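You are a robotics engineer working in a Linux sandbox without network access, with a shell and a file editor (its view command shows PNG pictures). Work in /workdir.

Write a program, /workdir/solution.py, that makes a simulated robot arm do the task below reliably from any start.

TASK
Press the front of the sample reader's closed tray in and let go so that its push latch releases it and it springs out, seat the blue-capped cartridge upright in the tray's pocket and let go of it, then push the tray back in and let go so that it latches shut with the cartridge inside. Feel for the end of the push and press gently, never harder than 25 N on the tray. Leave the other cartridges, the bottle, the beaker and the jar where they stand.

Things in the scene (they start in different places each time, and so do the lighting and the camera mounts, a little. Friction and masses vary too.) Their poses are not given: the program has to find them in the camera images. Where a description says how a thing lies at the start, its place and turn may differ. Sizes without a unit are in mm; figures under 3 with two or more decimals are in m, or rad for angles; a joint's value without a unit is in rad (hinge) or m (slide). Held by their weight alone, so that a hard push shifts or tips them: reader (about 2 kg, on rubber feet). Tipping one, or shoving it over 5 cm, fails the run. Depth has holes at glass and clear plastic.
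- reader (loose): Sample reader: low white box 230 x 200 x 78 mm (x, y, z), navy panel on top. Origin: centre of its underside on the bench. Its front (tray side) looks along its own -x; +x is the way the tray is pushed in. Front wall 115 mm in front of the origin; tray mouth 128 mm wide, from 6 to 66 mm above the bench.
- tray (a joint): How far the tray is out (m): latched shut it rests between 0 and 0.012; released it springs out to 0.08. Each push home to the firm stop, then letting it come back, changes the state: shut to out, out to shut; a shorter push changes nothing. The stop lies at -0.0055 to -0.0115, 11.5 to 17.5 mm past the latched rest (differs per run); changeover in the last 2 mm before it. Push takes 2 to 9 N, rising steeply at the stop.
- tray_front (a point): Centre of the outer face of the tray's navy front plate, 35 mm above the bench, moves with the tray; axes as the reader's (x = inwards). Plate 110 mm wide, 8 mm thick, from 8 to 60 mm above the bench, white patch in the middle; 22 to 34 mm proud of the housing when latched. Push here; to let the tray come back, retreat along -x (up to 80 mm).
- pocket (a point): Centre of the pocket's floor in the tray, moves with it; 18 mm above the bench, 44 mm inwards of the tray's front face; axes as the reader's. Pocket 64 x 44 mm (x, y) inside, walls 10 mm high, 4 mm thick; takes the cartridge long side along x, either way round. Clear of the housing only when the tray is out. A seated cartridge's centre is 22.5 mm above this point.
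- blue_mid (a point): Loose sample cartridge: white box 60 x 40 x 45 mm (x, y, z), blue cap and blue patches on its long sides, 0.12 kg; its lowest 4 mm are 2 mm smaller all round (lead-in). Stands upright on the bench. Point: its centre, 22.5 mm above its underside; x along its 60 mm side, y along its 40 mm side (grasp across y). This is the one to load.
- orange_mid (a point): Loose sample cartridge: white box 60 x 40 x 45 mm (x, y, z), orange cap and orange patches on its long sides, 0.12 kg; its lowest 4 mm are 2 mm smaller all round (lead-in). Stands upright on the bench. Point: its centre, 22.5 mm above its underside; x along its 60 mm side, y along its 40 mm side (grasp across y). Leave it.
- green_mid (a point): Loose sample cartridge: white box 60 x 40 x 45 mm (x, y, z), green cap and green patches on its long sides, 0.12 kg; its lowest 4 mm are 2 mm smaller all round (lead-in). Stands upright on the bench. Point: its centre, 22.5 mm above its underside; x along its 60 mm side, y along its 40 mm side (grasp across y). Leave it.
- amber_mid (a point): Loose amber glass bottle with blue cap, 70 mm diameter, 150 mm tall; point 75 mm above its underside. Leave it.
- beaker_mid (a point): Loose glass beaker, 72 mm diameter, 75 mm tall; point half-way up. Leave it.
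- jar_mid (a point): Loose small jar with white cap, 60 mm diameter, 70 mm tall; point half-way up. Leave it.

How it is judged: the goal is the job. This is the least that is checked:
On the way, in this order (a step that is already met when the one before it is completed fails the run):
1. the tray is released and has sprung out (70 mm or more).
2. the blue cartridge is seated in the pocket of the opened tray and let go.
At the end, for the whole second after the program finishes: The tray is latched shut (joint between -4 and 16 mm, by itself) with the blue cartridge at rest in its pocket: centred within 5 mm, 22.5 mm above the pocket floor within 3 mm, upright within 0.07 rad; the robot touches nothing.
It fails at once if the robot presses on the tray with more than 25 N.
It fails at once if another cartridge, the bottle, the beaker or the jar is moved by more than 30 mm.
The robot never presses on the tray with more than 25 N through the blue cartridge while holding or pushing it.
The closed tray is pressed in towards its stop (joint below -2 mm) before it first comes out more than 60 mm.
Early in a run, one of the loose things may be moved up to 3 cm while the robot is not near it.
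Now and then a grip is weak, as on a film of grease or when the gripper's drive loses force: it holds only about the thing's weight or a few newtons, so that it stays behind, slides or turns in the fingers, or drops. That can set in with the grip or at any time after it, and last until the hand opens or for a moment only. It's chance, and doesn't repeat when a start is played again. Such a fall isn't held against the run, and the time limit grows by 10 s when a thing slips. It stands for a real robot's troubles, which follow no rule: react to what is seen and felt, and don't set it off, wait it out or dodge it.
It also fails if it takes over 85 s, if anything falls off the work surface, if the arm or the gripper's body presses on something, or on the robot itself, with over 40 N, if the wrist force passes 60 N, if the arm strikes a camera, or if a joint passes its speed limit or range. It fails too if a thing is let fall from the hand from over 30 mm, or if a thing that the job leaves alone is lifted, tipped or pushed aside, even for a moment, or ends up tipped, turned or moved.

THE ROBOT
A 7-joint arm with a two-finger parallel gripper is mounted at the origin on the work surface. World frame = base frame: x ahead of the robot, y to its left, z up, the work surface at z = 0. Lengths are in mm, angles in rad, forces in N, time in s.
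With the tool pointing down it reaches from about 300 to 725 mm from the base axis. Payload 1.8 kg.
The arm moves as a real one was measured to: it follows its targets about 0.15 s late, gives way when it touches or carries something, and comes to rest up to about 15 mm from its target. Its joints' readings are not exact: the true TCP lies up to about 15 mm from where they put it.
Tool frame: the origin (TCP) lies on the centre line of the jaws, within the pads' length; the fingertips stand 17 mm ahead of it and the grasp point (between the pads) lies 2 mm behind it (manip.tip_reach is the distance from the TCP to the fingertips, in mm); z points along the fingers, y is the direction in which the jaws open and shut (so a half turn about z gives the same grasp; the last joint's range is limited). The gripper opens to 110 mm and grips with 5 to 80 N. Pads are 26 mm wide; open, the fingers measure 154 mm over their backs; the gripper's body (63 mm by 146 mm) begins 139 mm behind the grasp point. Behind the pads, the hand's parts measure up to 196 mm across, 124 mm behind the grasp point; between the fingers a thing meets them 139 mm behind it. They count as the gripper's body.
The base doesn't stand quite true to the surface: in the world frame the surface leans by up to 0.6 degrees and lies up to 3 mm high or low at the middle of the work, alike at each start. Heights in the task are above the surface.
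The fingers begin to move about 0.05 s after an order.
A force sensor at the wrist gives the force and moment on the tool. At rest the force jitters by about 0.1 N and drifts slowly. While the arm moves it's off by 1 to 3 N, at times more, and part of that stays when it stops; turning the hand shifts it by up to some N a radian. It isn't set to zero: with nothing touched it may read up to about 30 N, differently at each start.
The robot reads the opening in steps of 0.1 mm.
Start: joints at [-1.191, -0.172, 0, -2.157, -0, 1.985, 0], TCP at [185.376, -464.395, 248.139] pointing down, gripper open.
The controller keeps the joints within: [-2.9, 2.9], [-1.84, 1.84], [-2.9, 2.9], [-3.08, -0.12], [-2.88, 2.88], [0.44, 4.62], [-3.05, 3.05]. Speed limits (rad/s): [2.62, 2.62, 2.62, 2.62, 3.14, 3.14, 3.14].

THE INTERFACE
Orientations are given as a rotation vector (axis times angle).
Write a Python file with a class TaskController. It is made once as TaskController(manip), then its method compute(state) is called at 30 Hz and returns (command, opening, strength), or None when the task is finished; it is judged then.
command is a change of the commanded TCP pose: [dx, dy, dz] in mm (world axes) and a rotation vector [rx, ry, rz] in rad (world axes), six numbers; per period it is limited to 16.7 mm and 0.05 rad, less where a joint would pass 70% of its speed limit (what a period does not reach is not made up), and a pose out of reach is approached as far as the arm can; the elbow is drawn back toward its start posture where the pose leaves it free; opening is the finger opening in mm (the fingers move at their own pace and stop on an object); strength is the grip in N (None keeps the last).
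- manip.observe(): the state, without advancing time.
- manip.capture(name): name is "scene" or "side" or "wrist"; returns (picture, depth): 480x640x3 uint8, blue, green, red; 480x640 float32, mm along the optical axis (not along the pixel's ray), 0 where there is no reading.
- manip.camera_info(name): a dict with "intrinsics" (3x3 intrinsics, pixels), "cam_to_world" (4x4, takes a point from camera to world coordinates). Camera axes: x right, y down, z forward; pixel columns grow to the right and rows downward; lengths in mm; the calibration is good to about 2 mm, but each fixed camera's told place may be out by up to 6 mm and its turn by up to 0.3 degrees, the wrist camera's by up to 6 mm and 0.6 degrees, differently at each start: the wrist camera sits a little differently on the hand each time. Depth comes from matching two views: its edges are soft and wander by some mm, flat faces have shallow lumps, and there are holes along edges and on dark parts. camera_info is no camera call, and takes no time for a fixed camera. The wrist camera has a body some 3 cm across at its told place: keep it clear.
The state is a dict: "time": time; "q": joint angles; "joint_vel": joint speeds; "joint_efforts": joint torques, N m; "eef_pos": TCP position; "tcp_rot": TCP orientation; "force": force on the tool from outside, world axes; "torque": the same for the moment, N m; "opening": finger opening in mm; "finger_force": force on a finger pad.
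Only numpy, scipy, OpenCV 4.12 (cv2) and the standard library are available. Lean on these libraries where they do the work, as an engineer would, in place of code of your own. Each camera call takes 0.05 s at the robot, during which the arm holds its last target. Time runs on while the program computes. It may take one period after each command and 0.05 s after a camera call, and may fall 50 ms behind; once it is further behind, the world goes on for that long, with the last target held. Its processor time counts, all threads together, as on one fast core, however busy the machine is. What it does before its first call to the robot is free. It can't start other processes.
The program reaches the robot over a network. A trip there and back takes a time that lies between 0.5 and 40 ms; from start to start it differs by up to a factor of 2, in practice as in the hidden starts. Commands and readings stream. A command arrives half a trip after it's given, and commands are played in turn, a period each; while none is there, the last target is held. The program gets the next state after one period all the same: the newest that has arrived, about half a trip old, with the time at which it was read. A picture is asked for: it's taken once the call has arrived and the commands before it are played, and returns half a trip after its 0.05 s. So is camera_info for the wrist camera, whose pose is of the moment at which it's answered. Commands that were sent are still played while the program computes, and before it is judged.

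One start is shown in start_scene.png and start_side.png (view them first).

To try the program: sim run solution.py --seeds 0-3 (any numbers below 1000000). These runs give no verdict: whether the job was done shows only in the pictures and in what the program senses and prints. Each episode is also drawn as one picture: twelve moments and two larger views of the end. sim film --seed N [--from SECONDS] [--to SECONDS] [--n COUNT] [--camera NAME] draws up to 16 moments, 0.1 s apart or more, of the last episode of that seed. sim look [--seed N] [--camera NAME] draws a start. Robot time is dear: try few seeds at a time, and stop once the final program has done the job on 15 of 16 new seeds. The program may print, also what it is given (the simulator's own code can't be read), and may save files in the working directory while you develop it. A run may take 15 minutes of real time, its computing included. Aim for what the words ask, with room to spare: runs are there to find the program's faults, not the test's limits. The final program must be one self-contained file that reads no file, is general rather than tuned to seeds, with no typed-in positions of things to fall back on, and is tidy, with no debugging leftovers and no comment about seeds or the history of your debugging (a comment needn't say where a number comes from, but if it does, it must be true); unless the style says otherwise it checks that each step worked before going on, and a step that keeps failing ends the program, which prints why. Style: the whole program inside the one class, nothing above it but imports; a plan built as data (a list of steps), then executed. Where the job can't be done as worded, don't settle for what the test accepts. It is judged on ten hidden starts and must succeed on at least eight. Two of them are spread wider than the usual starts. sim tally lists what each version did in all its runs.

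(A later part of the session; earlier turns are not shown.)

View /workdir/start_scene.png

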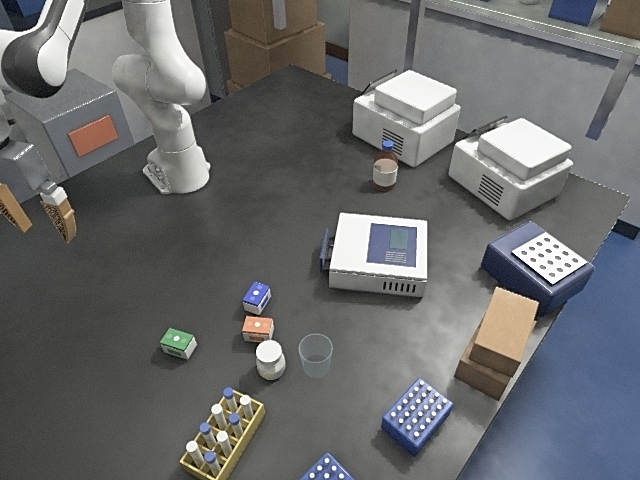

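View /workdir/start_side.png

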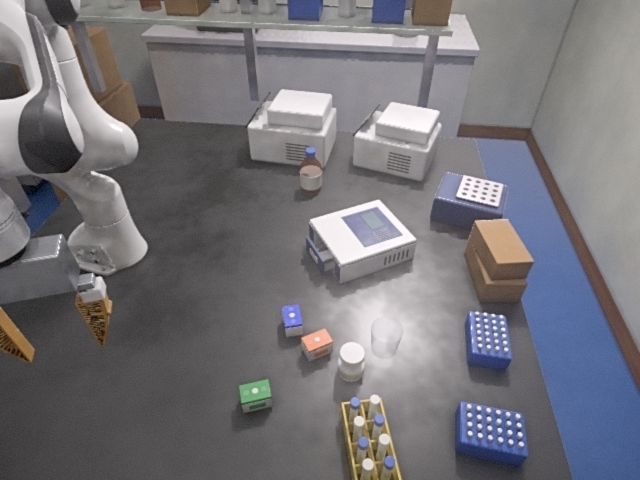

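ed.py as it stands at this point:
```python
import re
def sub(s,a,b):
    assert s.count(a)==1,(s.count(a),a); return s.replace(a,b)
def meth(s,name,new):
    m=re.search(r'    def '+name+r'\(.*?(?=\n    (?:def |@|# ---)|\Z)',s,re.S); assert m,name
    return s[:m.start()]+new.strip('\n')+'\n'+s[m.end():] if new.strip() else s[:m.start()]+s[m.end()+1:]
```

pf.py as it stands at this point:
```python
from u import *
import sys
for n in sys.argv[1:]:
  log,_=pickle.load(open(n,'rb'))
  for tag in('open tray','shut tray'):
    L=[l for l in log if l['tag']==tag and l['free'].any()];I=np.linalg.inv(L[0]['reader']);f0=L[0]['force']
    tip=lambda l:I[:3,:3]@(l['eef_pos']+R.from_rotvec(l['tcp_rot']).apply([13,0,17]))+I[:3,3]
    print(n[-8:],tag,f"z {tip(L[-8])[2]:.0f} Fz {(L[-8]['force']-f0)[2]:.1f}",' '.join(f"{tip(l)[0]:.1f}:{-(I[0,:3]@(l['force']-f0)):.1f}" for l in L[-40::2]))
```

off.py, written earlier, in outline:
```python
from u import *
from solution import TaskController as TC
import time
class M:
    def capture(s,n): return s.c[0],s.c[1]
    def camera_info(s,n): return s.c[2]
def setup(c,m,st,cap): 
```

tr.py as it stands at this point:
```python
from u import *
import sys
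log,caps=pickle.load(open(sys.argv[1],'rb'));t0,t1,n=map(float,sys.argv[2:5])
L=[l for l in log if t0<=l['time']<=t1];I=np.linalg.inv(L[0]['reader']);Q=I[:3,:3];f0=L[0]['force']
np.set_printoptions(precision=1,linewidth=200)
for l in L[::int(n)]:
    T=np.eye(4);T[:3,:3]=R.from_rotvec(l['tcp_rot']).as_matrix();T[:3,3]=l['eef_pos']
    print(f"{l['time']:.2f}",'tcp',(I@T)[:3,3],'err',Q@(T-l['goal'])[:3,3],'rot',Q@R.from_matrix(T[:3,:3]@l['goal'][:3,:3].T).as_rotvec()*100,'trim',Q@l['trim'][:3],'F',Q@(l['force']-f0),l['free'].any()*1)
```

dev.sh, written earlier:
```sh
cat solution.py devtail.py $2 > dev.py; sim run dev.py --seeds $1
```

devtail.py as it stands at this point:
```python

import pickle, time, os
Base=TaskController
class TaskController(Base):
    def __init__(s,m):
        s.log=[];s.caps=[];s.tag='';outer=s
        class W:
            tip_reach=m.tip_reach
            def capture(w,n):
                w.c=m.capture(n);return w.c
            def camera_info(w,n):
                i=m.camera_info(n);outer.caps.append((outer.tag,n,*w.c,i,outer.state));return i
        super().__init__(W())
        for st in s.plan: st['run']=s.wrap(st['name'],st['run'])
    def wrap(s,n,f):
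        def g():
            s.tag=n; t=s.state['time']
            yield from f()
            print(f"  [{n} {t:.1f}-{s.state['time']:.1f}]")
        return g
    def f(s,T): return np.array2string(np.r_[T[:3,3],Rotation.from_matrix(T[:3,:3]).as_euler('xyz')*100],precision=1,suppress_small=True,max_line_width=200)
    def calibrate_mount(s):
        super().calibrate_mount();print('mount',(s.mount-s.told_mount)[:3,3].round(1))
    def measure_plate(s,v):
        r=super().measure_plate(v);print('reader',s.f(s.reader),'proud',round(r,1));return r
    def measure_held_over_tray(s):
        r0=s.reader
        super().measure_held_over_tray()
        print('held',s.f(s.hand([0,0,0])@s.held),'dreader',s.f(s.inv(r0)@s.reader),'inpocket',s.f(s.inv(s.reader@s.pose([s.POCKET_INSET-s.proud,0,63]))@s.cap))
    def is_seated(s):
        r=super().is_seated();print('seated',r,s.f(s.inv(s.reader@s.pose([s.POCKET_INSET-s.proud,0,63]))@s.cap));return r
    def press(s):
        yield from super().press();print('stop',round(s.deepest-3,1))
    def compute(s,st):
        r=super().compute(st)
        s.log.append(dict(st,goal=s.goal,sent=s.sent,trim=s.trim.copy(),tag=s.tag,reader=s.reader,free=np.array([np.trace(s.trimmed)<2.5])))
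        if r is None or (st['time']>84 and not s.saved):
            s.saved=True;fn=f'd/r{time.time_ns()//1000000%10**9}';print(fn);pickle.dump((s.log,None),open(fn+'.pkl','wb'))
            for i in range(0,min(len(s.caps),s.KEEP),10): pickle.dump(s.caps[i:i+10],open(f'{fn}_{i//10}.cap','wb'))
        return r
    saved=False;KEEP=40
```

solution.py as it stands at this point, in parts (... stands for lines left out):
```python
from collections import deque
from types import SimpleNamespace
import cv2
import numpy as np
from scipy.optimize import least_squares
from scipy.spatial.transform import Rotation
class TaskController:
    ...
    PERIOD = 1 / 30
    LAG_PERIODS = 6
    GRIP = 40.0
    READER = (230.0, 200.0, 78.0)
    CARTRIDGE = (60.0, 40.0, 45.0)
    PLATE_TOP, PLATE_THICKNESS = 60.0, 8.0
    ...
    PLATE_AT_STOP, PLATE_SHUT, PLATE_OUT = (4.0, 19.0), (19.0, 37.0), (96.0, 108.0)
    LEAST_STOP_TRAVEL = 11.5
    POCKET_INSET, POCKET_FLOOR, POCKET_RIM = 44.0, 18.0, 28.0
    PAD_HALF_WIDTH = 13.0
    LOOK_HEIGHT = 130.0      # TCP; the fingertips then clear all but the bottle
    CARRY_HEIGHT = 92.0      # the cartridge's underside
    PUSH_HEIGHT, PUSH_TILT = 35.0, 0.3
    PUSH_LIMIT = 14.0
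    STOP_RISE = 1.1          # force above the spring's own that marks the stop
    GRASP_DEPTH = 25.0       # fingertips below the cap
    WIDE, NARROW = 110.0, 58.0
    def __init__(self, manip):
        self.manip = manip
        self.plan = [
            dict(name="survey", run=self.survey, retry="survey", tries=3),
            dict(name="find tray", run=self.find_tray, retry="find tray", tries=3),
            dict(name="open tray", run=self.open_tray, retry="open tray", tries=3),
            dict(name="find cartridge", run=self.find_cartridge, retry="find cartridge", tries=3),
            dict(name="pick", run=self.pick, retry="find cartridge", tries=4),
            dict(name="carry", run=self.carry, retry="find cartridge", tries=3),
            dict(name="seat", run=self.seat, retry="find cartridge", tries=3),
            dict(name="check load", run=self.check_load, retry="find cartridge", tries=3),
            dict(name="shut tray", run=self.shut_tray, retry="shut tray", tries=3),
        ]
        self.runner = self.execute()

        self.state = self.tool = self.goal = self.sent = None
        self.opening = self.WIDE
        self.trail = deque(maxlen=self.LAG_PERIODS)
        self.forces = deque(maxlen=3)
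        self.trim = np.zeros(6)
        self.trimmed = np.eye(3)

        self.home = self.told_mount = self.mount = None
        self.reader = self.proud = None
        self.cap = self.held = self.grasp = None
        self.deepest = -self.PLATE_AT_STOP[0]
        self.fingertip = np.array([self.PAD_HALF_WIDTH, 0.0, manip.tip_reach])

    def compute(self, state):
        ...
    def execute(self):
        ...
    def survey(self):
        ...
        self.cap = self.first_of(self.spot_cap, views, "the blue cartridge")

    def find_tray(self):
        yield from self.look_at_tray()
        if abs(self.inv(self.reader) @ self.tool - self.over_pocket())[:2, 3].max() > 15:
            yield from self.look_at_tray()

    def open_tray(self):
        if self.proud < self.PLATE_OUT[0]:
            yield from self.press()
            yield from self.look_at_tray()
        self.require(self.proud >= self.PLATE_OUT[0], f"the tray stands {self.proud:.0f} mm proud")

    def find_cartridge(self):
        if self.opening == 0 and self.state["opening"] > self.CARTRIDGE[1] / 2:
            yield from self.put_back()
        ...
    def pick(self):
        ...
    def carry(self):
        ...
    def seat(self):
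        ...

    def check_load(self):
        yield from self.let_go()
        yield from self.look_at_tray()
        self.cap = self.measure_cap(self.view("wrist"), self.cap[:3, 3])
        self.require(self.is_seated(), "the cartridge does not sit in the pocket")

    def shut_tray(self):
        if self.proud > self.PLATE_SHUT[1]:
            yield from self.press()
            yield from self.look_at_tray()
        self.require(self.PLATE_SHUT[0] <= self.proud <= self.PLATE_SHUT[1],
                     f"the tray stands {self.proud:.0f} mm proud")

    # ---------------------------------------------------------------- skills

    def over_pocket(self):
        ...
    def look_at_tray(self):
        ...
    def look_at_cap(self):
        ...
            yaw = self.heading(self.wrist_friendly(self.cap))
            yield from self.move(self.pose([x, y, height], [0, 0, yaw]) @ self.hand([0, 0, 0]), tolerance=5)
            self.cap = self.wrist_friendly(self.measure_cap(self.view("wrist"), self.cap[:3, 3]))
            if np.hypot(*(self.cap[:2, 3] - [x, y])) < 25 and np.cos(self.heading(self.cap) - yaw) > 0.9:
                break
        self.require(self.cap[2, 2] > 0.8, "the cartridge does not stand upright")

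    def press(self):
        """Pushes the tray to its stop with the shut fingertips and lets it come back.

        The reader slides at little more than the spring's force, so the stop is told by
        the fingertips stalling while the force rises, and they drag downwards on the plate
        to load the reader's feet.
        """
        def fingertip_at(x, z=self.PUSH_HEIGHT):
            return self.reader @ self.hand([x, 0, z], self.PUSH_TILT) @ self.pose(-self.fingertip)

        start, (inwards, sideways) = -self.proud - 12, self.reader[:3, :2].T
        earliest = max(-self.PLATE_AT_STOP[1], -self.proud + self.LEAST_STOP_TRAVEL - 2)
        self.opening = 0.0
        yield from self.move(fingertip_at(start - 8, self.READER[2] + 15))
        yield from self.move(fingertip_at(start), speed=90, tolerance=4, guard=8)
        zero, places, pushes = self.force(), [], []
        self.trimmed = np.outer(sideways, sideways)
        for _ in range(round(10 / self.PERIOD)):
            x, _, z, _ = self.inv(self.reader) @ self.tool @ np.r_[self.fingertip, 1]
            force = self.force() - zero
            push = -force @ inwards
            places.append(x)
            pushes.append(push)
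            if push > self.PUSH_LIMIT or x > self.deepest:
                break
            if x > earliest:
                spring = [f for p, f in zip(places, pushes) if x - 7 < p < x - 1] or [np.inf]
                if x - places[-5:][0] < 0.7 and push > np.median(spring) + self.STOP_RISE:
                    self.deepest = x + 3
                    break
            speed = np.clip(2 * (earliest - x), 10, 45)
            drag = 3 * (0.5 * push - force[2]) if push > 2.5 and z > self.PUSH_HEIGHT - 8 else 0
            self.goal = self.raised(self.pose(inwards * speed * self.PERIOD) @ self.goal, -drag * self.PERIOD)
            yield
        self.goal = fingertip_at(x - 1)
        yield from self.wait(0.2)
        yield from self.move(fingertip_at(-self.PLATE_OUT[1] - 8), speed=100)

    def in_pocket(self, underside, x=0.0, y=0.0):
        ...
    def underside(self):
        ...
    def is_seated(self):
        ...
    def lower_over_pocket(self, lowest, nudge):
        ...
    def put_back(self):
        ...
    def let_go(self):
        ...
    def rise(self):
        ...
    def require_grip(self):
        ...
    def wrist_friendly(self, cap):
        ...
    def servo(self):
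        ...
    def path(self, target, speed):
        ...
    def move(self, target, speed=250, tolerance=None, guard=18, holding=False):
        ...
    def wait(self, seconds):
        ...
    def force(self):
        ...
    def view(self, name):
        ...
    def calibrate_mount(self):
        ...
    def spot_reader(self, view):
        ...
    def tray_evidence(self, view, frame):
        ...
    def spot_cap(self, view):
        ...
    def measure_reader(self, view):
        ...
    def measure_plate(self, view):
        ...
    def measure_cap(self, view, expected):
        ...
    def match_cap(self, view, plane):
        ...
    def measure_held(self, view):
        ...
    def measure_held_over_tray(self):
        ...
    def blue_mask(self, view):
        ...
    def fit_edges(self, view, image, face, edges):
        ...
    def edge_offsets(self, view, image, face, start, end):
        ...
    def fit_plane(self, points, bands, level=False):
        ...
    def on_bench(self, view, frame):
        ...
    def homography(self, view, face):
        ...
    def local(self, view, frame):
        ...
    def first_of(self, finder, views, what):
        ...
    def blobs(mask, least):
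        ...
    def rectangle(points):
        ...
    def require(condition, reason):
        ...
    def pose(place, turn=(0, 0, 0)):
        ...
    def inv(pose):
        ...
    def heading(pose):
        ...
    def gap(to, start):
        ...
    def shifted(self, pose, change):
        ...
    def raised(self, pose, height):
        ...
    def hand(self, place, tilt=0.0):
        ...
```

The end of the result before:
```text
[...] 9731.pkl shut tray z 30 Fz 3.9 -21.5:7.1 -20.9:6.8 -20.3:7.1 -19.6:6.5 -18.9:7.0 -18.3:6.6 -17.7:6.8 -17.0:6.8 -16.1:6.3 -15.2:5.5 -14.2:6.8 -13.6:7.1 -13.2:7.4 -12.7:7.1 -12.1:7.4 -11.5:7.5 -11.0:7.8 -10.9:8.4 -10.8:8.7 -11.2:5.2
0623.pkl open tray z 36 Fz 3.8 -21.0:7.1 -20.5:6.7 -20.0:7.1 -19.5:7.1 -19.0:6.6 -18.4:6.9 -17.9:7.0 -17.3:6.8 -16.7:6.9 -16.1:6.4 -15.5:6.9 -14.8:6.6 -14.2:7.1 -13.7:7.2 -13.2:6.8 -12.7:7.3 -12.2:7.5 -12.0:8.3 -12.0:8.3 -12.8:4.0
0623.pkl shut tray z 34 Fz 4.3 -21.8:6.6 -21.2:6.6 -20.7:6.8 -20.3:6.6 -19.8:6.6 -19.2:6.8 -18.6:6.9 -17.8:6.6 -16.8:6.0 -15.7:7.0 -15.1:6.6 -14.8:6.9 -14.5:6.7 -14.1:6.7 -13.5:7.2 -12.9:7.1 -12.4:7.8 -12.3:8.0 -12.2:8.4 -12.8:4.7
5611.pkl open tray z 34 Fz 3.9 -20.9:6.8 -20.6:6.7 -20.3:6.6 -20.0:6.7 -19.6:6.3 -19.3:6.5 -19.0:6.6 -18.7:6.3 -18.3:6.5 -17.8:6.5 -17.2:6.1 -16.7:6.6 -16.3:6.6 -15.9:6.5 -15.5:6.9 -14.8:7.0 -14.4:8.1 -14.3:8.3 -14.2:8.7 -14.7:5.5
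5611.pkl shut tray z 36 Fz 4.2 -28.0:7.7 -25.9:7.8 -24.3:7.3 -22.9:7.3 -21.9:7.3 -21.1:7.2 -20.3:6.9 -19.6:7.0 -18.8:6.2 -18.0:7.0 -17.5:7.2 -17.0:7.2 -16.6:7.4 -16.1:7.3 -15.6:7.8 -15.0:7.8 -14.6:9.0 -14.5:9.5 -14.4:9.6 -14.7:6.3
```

```bash
cd /workdir; python3 - <<'E'
from ed import *
s=open('solution.py').read()
s=sub(s,"self.deepest = -self.PLATE_AT_STOP[0]","self.stop_window = (-self.PLATE_AT_STOP[1], -self.PLATE_AT_STOP[0])")
s=meth(s,'open_tray','''
    def open_tray(self):
        yield from self.work_latch(self.PLATE_OUT)
''')
s=meth(s,'shut_tray','''
    def shut_tray(self):
        yield from self.work_latch(self.PLATE_SHUT)
''')
s=sub(s,'''    def press(self):
        """Pushes the tray to its stop with the shut fingertips and lets it come back.
''','''    def work_latch(self, wanted):
        """Presses the tray and checks that it then stands as proud as `wanted`; if not, the next press goes deeper."""
        if wanted[0] <= self.proud <= wanted[1]:
            return
        stop = yield from self.press()
        yield from self.look_at_tray()
        worked = wanted[0] <= self.proud <= wanted[1]
        self.stop_window = (stop - 4, stop + 3) if worked else (stop - 1, stop + 8)
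        self.require(worked, f"the tray stands {self.proud:.0f} mm proud")

    def press(self):
        """Pushes the tray to its stop with the shut fingertips, lets it come back, and returns how far in they got.
''')
s=sub(s,'''        earliest = max(-self.PLATE_AT_STOP[1], -self.proud + self.LEAST_STOP_TRAVEL - 2)
''','''        earliest, latest = self.stop_window
        earliest = max(earliest, -self.proud + self.LEAST_STOP_TRAVEL - 2)
''')
s=sub(s,"x > self.deepest:","x > latest:")
s=sub(s,"                    self.deepest = x + 3\n","")
s=sub(s,"self.PLATE_OUT[1] - 8), speed=100)\n","self.PLATE_OUT[1] - 8), speed=100)\n        return x\n")
open('solution.py','w').write(s)
s=open('devtail.py').read()
s=sub(s,"yield from super().press();print('stop',round(s.deepest-3,1))","x=yield from super().press();print('stop',round(x,1),np.round(s.stop_window,1));return x")
open('devtail.py','w').write(s)
E
rm d/r*; sh dev.sh 4-15 > o1.txt; grep -E "^seed .*(ran|stopp)|peaks|fail|Giv|Done|stop|seated|d/r|Error" o1.txt | cut -c1-150
```

```text
seed 4: ran (44.82 s, 0.61 s of it while the program computed)
  peaks (forces smoothed over 0.04 s; joint_speed as a share of its limit): {'wrist_N': 9.87, 'joint_speed': 0.62}
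    stop -12.3 [-19.  -4.]
    25.1 s: 'find cartridge' failed: the wrist camera does not see the blue cap
    34.3 s: 'find cartridge' failed: the wrist camera does not see the blue cap
    43.3 s: 'find cartridge' failed: the wrist camera does not see the blue cap
    Giving up: 'find cartridge' keeps failing: the wrist camera does not see the blue cap
    d/r214051177
seed 5: ran (45.76 s, 0.32 s of it while the program computed)
  peaks (forces smoothed over 0.04 s; joint_speed as a share of its limit): {'wrist_N': 9.93, 'joint_speed': 0.53}
    stop -13.8 [-19.  -4.]
    seated True [ 0.2 -0.6  0.2 -0.5  0.1  0. ]
    seated True [ 0.2 -1.2  0.2 -0.5  0.1  0.5]
    stop -14.2 [-17.8 -10.8]
    Done: the tray is latched with the blue cartridge inside.
    d/r214055769
seed 6: ran (43.76 s, 0.24 s of it while the program computed)
  peaks (forces smoothed over 0.04 s; joint_speed as a share of its limit): {'wrist_N': 10.01, 'joint_speed': 0.53}
    stop -11.8 [-19.  -4.]
    seated True [ 0.8 -0.6  0.1  0.1  0.1 -0.2]
    seated True [ 0.4 -1.   0.1 -0.2  0.1 -0.6]
    stop -12.2 [-15.8  -8.8]
    Done: the tray is latched with the blue cartridge inside.
    d/r214054844
seed 7: ran (46.4 s, 0.36 s of it while the program computed)
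  peaks (forces smoothed over 0.04 s; joint_speed as a share of its limit): {'wrist_N': 9.63, 'joint_speed': 0.51}
    stop -10.6 [-19.  -4.]
    seated True [-0.5 -1.5  0.1 -0.2  0.1 -0.1]
    seated True [-0.7 -1.3  0.  -0.5  0.1 -0. ]
    stop -11.4 [-14.6  -7.6]
    Done: the tray is latched with the blue cartridge inside.
    d/r214055665
seed 8: ran (42.67 s, 0.37 s of it while the program computed)
  peaks (forces smoothed over 0.04 s; joint_speed as a share of its limit): {'wrist_N': 10.16, 'joint_speed': 0.61}
    stop -11.6 [-19.  -4.]
    seated True [-0.1 -0.4 -0.   0.2  0.1 -0.1]
    seated True [ 0.4 -1.3  0.  -0.4 -0.   0.1]
    stop -12.4 [-15.6  -8.6]
    Done: the tray is latched with the blue cartridge inside.
    d/r214100090
seed 9: ran (41.36 s, 0.31 s of it while the program computed)
  peaks (forces smoothed over 0.04 s; joint_speed as a share of its limit): {'wrist_N': 10.2, 'joint_speed': 0.62}
    stop -15.2 [-19.  -4.]
    seated True [-0.2 -0.9 -0.2 -0.3  0.  -0.4]
    seated True [-0.2 -1.3 -0.2  0.3  0.1  0.4]
    stop -15.5 [-19.2 -12.2]
    Done: the tray is latched with the blue cartridge inside.
    d/r214103967
seed 10: ran (42.12 s, 0.28 s of it while the program computed)
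  peaks (forces smoothed over 0.04 s; joint_speed as a share of its limit): {'wrist_N': 9.42, 'joint_speed': 0.52}
    stop -13.4 [-19.  -4.]
    seated True [-0.  -0.3 -0.2 -0.2 -0.1 -0.1]
    seated True [ 0.   0.  -0.1 -0.  -0.1 -0.8]
    stop -14.0 [-17.4 -10.4]
    Done: the tray is latched with the blue cartridge inside.
    d/r214101760
seed 11: ran (45.54 s, 0.61 s of it while the program computed)
  peaks (forces smoothed over 0.04 s; joint_speed as a share of its limit): {'wrist_N': 9.78, 'joint_speed': 0.64}
    stop -10.9 [-19.  -4.]
    25.6 s: 'find cartridge' failed: the wrist camera does not see the blue cap
    34.6 s: 'find cartridge' failed: the wrist camera does not see the blue cap
    44.0 s: 'find cartridge' failed: the wrist camera does not see the blue cap
    Giving up: 'find cartridge' keeps failing: the wrist camera does not see the blue cap
    d/r214108148
seed 12: ran (46.39 s, 0.25 s of it while the program computed)
  peaks (forces smoothed over 0.04 s; joint_speed as a share of its limit): {'wrist_N': 10.17, 'joint_speed': 0.56}
    stop -12.7 [-19.  -4.]
    seated True [-0.  -0.4  0.1  0.  -0.1 -0. ]
    seated True [-0.  -0.6  0.1 -0.5 -0.2  0. ]
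    stop -13.2 [-16.7  -9.7]
    Done: the tray is latched with the blue cartridge inside.
    d/r214150039
seed 13: ran (44.45 s, 0.32 s of it while the program computed)
  peaks (forces smoothed over 0.04 s; joint_speed as a share of its limit): {'wrist_N': 9.97, 'joint_speed': 0.58}
    stop -13.3 [-19.  -4.]
    seated True [ 0.3 -0.4  0.5 -0.3  0.3  0. ]
    seated True [ 0.2 -0.7  0.4 -0.7  0.2  0.6]
    stop -13.6 [-17.3 -10.3]
    Done: the tray is latched with the blue cartridge inside.
    d/r214148945
seed 14: ran (43.71 s, 0.27 s of it while the program computed)
  peaks (forces smoothed over 0.04 s; joint_speed as a share of its limit): {'wrist_N': 9.72, 'joint_speed': 0.56}
    stop -14.8 [-19.  -4.]
    seated True [-0.3 -0.2 -0.2 -0.4 -0.  -0. ]
    seated True [-0.6 -1.6 -0.1 -0.1 -0.1 -0.8]
    stop -11.5 [-18.8 -11.8]
    Done: the tray is latched with the blue cartridge inside.
    d/r214149340
seed 15: ran (44.39 s, 0.24 s of it while the program computed)
  peaks (forces smoothed over 0.04 s; joint_speed as a share of its limit): {'wrist_N': 9.34, 'joint_speed': 0.55}
    stop -12.7 [-19.  -4.]
    seated True [ 0.   0.7  0.4  0.2  0.3 -0.2]
    seated True [ 0.4 -0.5  0.4 -0.2  0.1 -1.4]
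    stop -12.5 [-16.7  -9.7]
    Done: the tray is latched with the blue cartridge inside.
    d/r214157335
```

```bash
cd /workdir; python3 pf.py d/r214149340.pkl; grep -A14 "^seed 14: ran" o1.txt | grep reader; cat > a5.py <<'E'
from off import *
ims=[]
for name in ('r214051177','r214108148'):
  log,caps=load(name);m=M();c=TC(m);setup(c,m,caps[0][5],caps[0][2:5]);c.calibrate_mount();c.reader=log[-1]['reader'];c.proud=101.5
  k=[x for x in caps if x[0]=='find cartridge' and x[1]=='wrist'][0];m.c=k[2:5];v=c.view('wrist')
  ims+=[k[2],cm(v.blueness,-20,100),cm(c.blue_mask(v)*1.,0,1)]
cv2.imwrite('m.png',grid(ims))
E
python3 a5.py
```

View /workdir/m.png

```text
9340.pkl open tray z 35 Fz 4.1 -29.3:4.7 -29.0:5.9 -28.5:6.5 -27.8:7.3 -26.6:6.9 -25.1:6.9 -23.4:6.7 -21.9:6.8 -20.5:7.2 -19.3:6.6 -18.3:6.6 -17.4:6.7 -16.7:6.7 -16.2:6.8 -15.8:6.7 -15.3:6.9 -14.9:7.6 -14.8:8.1 -14.7:8.4 -15.2:3.6
9340.pkl shut tray z 32 Fz 3.3 -23.1:6.8 -22.1:6.9 -21.4:6.9 -20.9:6.9 -20.3:7.1 -19.7:7.4 -19.0:7.2 -18.3:6.8 -17.8:7.0 -17.1:7.3 -16.4:7.0 -15.6:6.3 -14.6:6.1 -13.6:6.4 -13.1:6.6 -12.7:6.8 -12.2:7.3 -11.5:7.3 -10.8:7.3 -10.8:4.3
    reader [566.8  96.9   7.5  -2.6  -0.7  92.8] proud 24.7
    reader [553.  101.2   7.5  -2.6  -0.8  92.7] proud 101.3
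    held [-0.9 -0.4  8.1  0.4  0.  -0.6] dreader [ 0.5  0.6  0.5 -0.  -0.2  0. ] inpocket [-1.5 -2.  73.8 -0.3  0.1  0.9]
    held [-1.2 -0.4  8.   0.3  0.2 -0.1] dreader [-0.1  0.9 -1.5  0.   0.1  0.2] inpocket [-0.   0.1 20.   0.  -0.1 -0.2]
```

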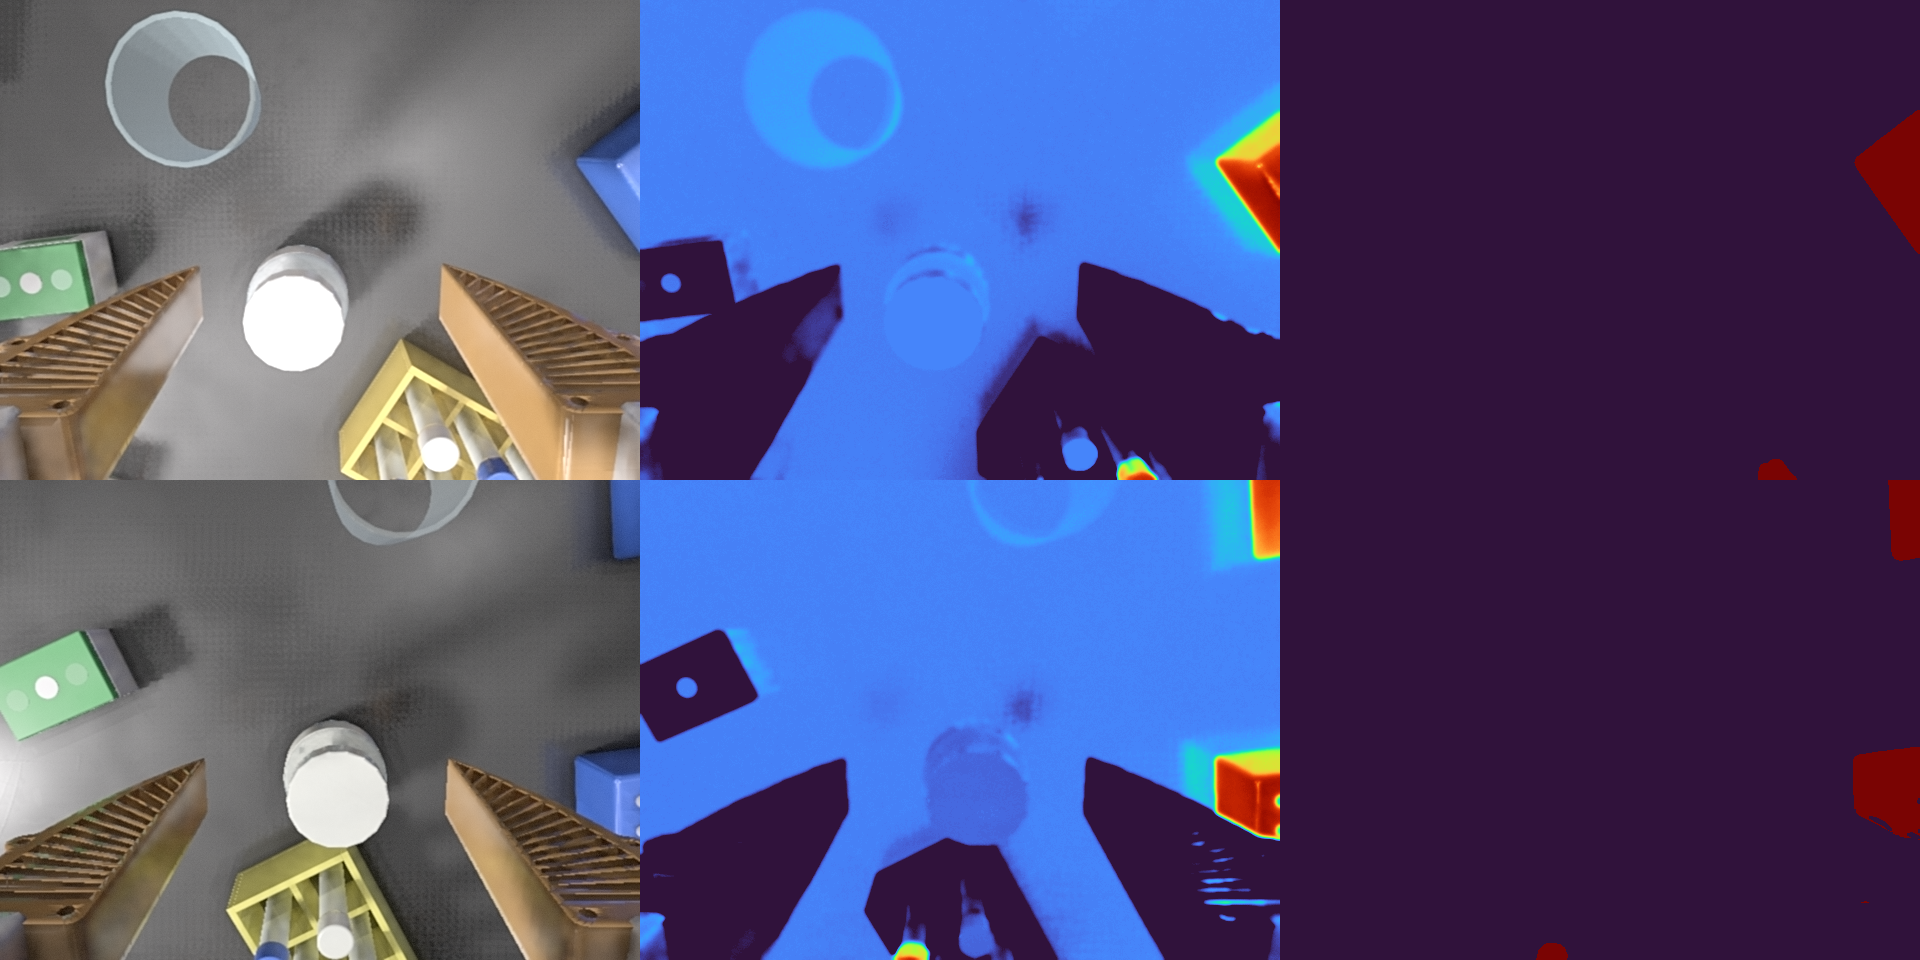

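```bash
cd /workdir; cat > a6.py <<'E'
from off import *
for f in sorted(glob.glob('d/r*.pkl')):
  name=f[2:-4];log,caps=load(name);m=M();c=TC(m);o=[]
  for k in caps[1:3]:
    m.c=k[2:5];v=c.view(k[1]);r=c.spot_reader(v);c.reader=r if r is not None else c.reader;cp=c.spot_cap(v);o+=[None if r is None else pp(r)[[0,1,5]].round(1),None if cp is None else pp(cp)[[0,1,2,5]].round(1)]
  print(name,*o,pp([l for l in log if l['tag']=='open tray'][0]['reader'])[[0,1,5]])
log,caps=load('r214149340');cv2.imwrite('m.png',grid([caps[i][2] for i in (1,3,4)]))
E
python3 a6.py; sim film --seed 14 --from 1 --to 7 --n 16 --camera wrist
```

View /workdir/m.png

```text
r214051177 [604.   21.7   0.5] [ 900.5 -390.4   51.     0.8] [605.5  20.1   0.6] [ 501.4 -213.1   42.3    1. ] [617.44   15.759   0.543]
r214054844 [543.   90.1   0.7] [ 705.3 -140.    42.1    0.2] [543.1  91.5   0.7] [ 707.6 -135.8   42.4    0.3] [550.85   85.686   0.689]
r214055665 [558.7   6.    0.6] [ 427.3 -425.4   43.1    2.7] [553.8  15.8   0.6] [ 424.1 -422.7   46.6    2.6] [592.658   8.519   0.617]
r214055769 [573.4 146.8   0.7] [ 557.3 -286.4   43.6    0.5] [570.8 155.3   0.6] [ 554.3 -279.9   44.6    0.6] [584.139 146.454   0.636]
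r214100090 [523.2  45.4   0.9] [ 662.4 -136.9   42.9    0.4] [513.4  43.7   0.9] [ 653.2 -137.5   44.5    0.2] [526.687  41.729   0.887]
r214101760 [608.1  41.7   0.6] None [603.8  46.6   0.6] [ 651.2 -112.5   45.2    2.1] [602.072  40.854   0.574]
r214103967 [559.5  63.5   0.9] [ 404.1 -220.8   41.6    1.4] [555.9  70.8   0.9] [ 399.1 -220.2   44.6    1.1] [571.215  60.642   0.887]
r214108148 [452.9 -17.1   0.5] [ 910.8 -405.9   49.6    1.4] [457.4 -21.6   0.5] [ 456.4 -288.4   44.4    1. ] [464.904 -21.107   0.515]
r214148945 [529.6 110.2   0.6] [ 429.7 -134.4   43.1    2.5] [524.9 110.3   0.6] [ 426.3 -133.3   42.9    2.5] [555.392  84.457   0.626]
r214149340 [552.5 103.    0.9] [ 535.5 -137.5   47.1    1.9] [550.7  94.8   0.9] [ 536.5 -139.5   42.2    1.8] [566.757  96.919   0.928]
r214150039 [481.  198.    0.6] [ 411.5 -290.8   40.2    1. ] [469.  199.1   0.6] [ 409.  -292.2   42.6    1.1] [490.584 193.315   0.586]
r214157335 [564.9 -17.9   0.5] [ 579.5 -204.2   43.7    2.5] [566.6 -22.5   0.5] [ 576.5 -205.4   44.6    2.3] [574.118 -29.459   0.52 ]
picture: /workdir/pics/part_0_14.png
```

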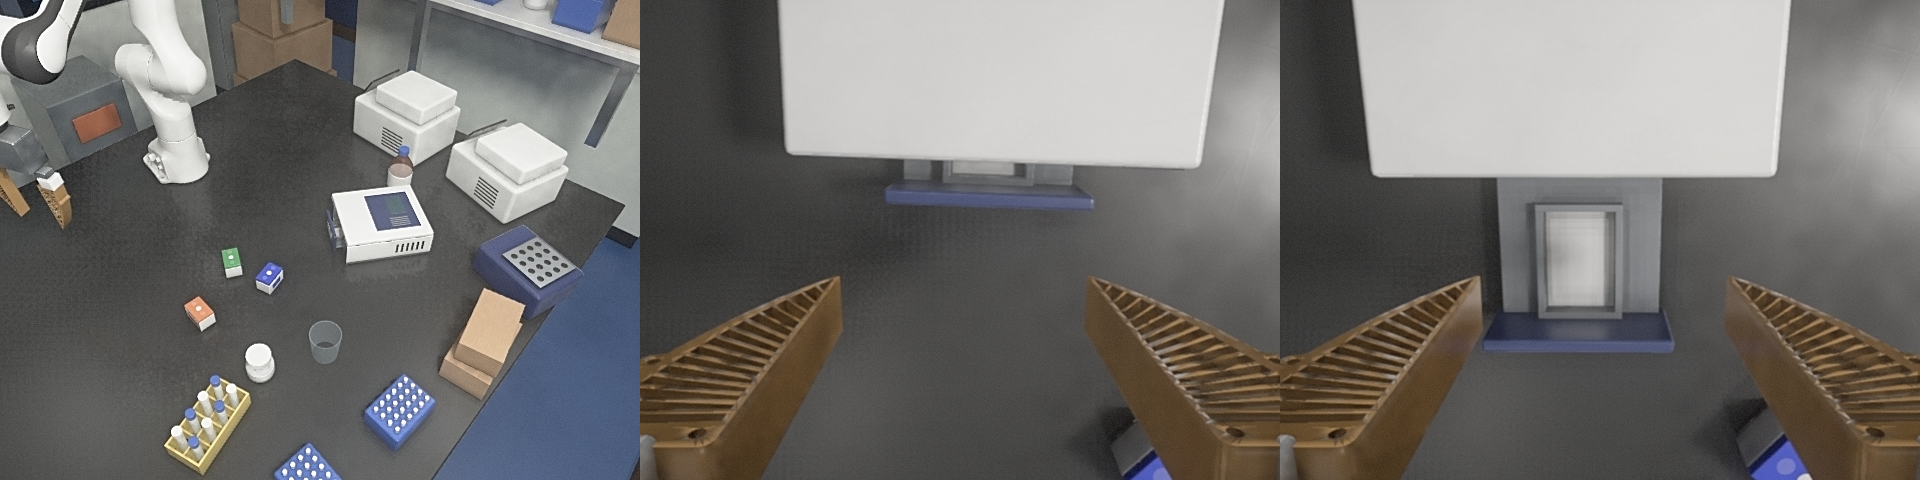

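View /workdir/pics/part_0_14.png

```bash
cd /workdir; python3 tr.py d/r214149340.pkl 3.5 8 4 | cut -c1-60,100-;  grep -E "^seed .*ran|^    reader" o1.txt
```

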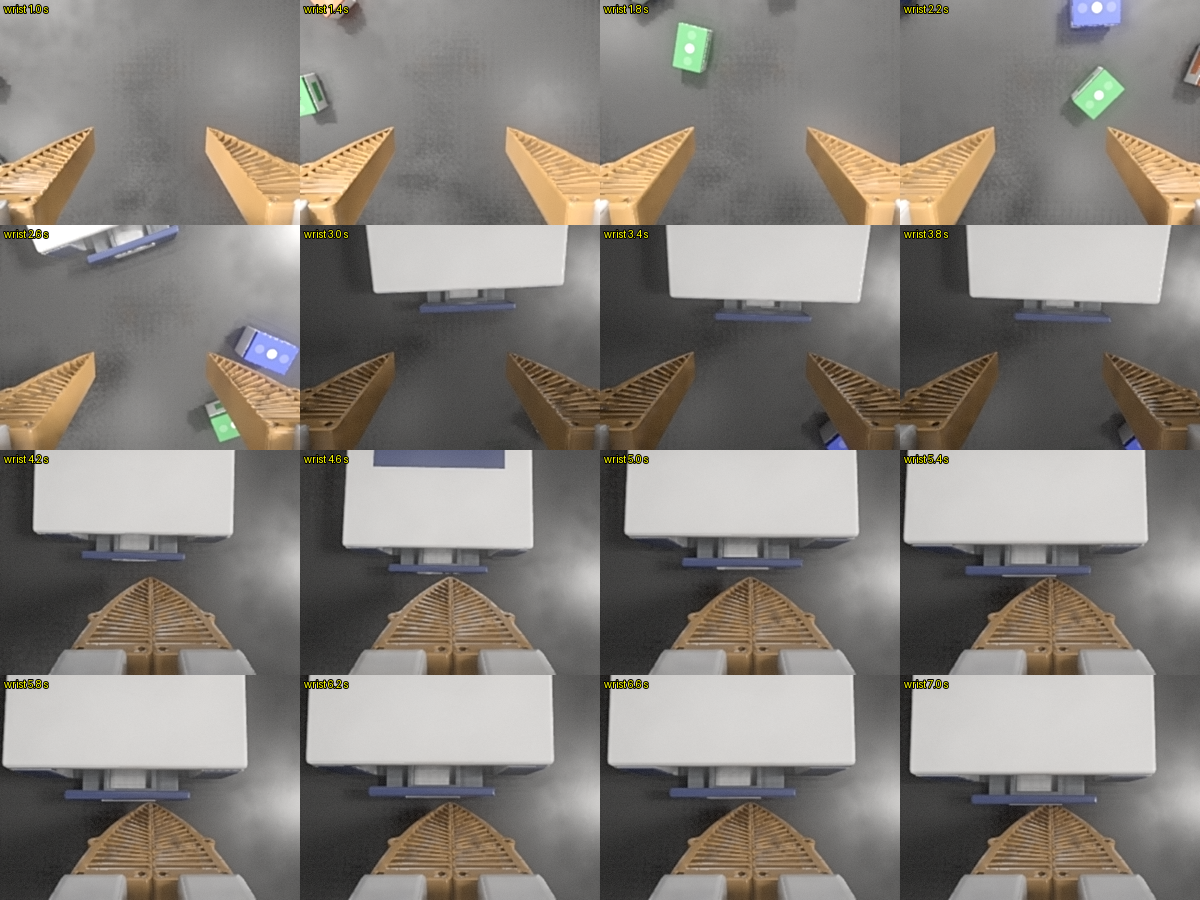

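```text
3.52 tcp [-58.7  -1.  130.2] err [-0.7 -1.   0.2] rot [0.3 00.] 0
3.76 tcp [-57.9  -0.3 130.2] err [0.4 1.8 3.4] rot [0.7 5.8  -0.3] 0
3.89 tcp [-58.1  -2.2 129.8] err [ 0.9  5.6 12.1] rot [ 1.8  1.7 1.2] 0
4.03 tcp [-54.6  -9.1 119.8] err [4.8 2.1 7.4] rot [ 2.8 22.  2.1] 0
4.16 tcp [-58.6 -15.1 103.8] err [ 0.8 -4.  -8.7] rot [3.6 81.  -1.1] 0
4.29 tcp [-65.3 -19.3  98.5] err [ -6.1  -8.1 -12.3] rot [2.1 -0.3 -1.4] 0
4.42 tcp [-59.  -17.6 105.9] err [-1.4 -6.1  5.9] rot [0.8 00.2 -0.9] 0
4.56 tcp [-53.  -12.1 110.7] err [ 2.3 -0.1 27.2] rot [-0.4  0.7 1.8] 0
4.69 tcp [-53.2  -6.5 102.4] err [-0.3  5.9 35.4] rot [-0.9 3  0.9  0.5] 0
4.83 tcp [-55.1  -4.   86.6] err [-3.8  8.8 30.5] rot [-1.  3  1.1 -0.1] 0
4.96 tcp [-54.9  -4.5  68.6] err [-3.8  8.3 14. ] rot [-1.  5  1.  -0.8] 0
5.09 tcp [-54.   -6.3  55.6] err [-3.   6.5  1. ] rot [-0.9 1  0.7 -1.2] 0
5.22 tcp [-51.  -10.9  52.8] err [ 0.   2.  -1.7] rot [-0.9 1  0.2 -0.1] 0
5.36 tcp [-48.2 -16.   54.8] err [ 2.8 -3.2  0.3] rot [-1.4   -0.2 -0.2] 0
5.49 tcp [-47.2 -18.2  56.2] err [ 3.9 -5.4  1.7] rot [-1.7  0.4 0.4] 0
5.62 tcp [-47.1 -18.1  56.1] err [ 4.  -5.3  1.6] rot [-1.7    0.  -0.3] 0
5.76 tcp [-47.5 -18.1  55.6] err [ 3.6 -5.2  1.1] rot [-1.8  0.3 0.5] 0
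5.89 tcp [-48.5 -17.4  54.8] err [ 2.6 -4.6  0.2] rot [-1.6 2  0.4 -0. ] 0
6.03 tcp [-49.6 -15.8  53.8] err [ 1.4 -3.  -0.7] rot [-1.     0.2  0.7] 0
6.16 tcp [-50.6 -14.4  53. ] err [ 0.4 -1.5 -1.5] rot [-0.5  0.3 0.2] 0
6.29 tcp [-51.2 -13.4  52.5] err [-0.2 -0.6 -2. ] rot [-0.1 2  0.6 -0. ] 0
6.42 tcp [-51.4 -13.   52.3] err [-3.3 -0.1 -2.2] rot [ 0.1 1  0.5  0.2] 1
6.56 tcp [-51.  -12.9  52.5] err [-8.7  0.1 -2.1] rot [ 0.1 5  0.3 -0.1] 1
6.69 tcp [-46.9 -12.2  54.1] err [-9.7  0.9 -0.5] rot [ 0.1  0.5 0.2] 1
6.83 tcp [-44.  -11.6  55.1] err [-10.8   1.6   0.7] rot [-0-3.4 -0.3 -0.5] 1
6.96 tcp [-43.2 -11.8  55. ] err [-13.7   1.4   1.5] rot [-0-6.   0.6  1.3] 1
7.09 tcp [-42.1 -11.9  54.9] err [-16.1   1.5   2.1] rot [ 0-7.4  0.9  2.1] 1
7.22 tcp [-39.3 -11.9  54.8] err [-16.3   1.4   2.6] rot [0.   0.9  2.8] 1
7.36 tcp [-36.1 -12.1  54.6] err [-15.2   1.3   2.5] rot [0.9  0.9  3.5] 1
7.49 tcp [-33.6 -12.3  54.4] err [-14.1   1.2   2.4] rot [0.7  1.1  3.8] 1
7.62 tcp [-31.7 -12.4  54.3] err [-13.5   1.1   2.3] rot [0.8  2.   3.6] 1
7.76 tcp [-30.5 -12.4  54.2] err [-13.7   1.1   2.3] rot [0.8  1.5  3.8] 1
7.89 tcp [-29.6 -12.4  54.2] err [-14.1   1.1   2.4] rot [0.   1.4  3.9] 1
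seed 4: ran (44.82 s, 0.61 s of it while the program computed)
    reader [617.4  15.8   4.3  -2.7  -1.   54.3] proud 30.4
    reader [618.9  16.3   4.8  -2.8  -1.4  54.3] proud 101.7
seed 5: ran (45.76 s, 0.32 s of it while the program computed)
    reader [584.1 146.5   4.1  -2.8  -1.5  63.6] proud 30.6
    reader [585.7 147.    5.   -2.8  -2.   63.6] proud 101.6
    reader [584.4 147.3   5.   -2.5  -1.8  63.6] proud 101.5
    reader [585.7 147.1   5.   -2.7  -2.   63.6] proud 30.6
seed 6: ran (43.76 s, 0.24 s of it while the program computed)
    reader [550.8  85.7   4.5  -2.5  -0.9  68.9] proud 28.7
    reader [552.4  85.9   4.9  -2.6  -1.3  68.8] proud 101.6
    reader [551.   86.4   5.   -2.2  -1.2  68.8] proud 101.4
    reader [552.4  85.9   4.9  -2.6  -1.3  68.8] proud 28.8
seed 7: ran (46.4 s, 0.36 s of it while the program computed)
    reader [592.5   8.9   6.3  -3.2  -0.5  61.8] proud 29.8
    reader [592.7   8.5   6.4  -3.1  -0.6  61.7] proud 30.2
    reader [594.5   8.6   6.5  -3.3  -0.9  61.7] proud 101.4
    reader [593.5   8.9   6.7  -3.1  -0.7  61.7] proud 101.4
    reader [593.7   8.1   7.1  -3.2  -0.7  61.6] proud 30.1
seed 8: ran (42.67 s, 0.37 s of it while the program computed)
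    reader [526.7  41.7   5.   -3.5  -0.4  88.7] proud 28.5
    reader [526.9  42.    5.7  -3.6  -0.5  88.8] proud 101.3
    reader [526.6  42.9   5.5  -3.4  -0.6  88.8] proud 101.5
    reader [527.   42.    5.7  -3.6  -0.5  88.7] proud 28.7
seed 9: ran (41.36 s, 0.31 s of it while the program computed)
    reader [571.2  60.6   6.9  -3.3  -1.1  88.7] proud 31.9
    reader [571.5  60.    7.2  -3.2  -1.2  88.5] proud 100.8
    reader [571.6  60.9   7.4  -3.2  -1.3  88.6] proud 100.8
    reader [571.6  60.2   7.2  -3.2  -1.3  88.4] proud 32.1
seed 10: ran (42.12 s, 0.28 s of it while the program computed)
    reader [602.1  40.9   6.9  -2.4  -1.3  57.4] proud 32.4
    reader [602.5  41.2   8.2  -2.4  -1.5  57.3] proud 101.0
    reader [602.   42.4   7.9  -2.2  -1.5  57.6] proud 101.0
    reader [602.4  41.5   8.2  -2.4  -1.5  57.4] proud 32.4
seed 11: ran (45.54 s, 0.61 s of it while the program computed)
    reader [464.9 -21.1   3.8  -3.6  -1.2  51.5] proud 30.5
    reader [465.2 -20.8   4.   -3.5  -1.3  51.2] proud 101.9
seed 12: ran (46.39 s, 0.25 s of it while the program computed)
    reader [490.6 193.3   5.8  -1.7  -1.8  58.6] proud 28.8
    reader [491.8 194.2   6.2  -1.7  -2.2  58.4] proud 101.3
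    reader [490.3 194.3   6.   -1.4  -1.9  58.7] proud 101.4
    reader [491.7 194.4   6.2  -1.6  -2.2  58.4] proud 28.8
seed 13: ran (44.45 s, 0.32 s of it while the program computed)
    reader [555.2  86.    3.8  -3.2  -2.1  62.8] proud 30.6
    reader [555.4  84.5   3.3  -3.1  -2.1  62.6] proud 30.6
    reader [556.4  85.5   3.5  -3.3  -2.4  62.6] proud 102.2
    reader [555.3  85.5   3.5  -3.   -2.2  62.7] proud 102.3
    reader [556.6  85.5   3.6  -3.3  -2.4  62.7] proud 30.5
seed 14: ran (43.71 s, 0.27 s of it while the program computed)
    reader [566.8  96.9   7.5  -2.6  -0.7  92.8] proud 24.7
    reader [553.  101.2   7.5  -2.6  -0.8  92.7] proud 101.3
    reader [552.5 102.6   7.9  -2.4  -1.1  92.8] proud 100.9
    reader [552.9 101.5   8.1  -2.6  -0.9  92.8] proud 24.7
seed 15: ran (44.39 s, 0.24 s of it while the program computed)
    reader [574.1 -29.5   4.2  -2.5  -0.4  52. ] proud 29.6
    reader [575.7 -30.1   4.5  -2.6  -0.8  51.8] proud 102.1
    reader [574.2 -29.7   4.6  -2.3  -0.6  51.9] proud 102.2
    reader [575.7 -30.    4.5  -2.6  -0.8  51.9] proud 29.7
```

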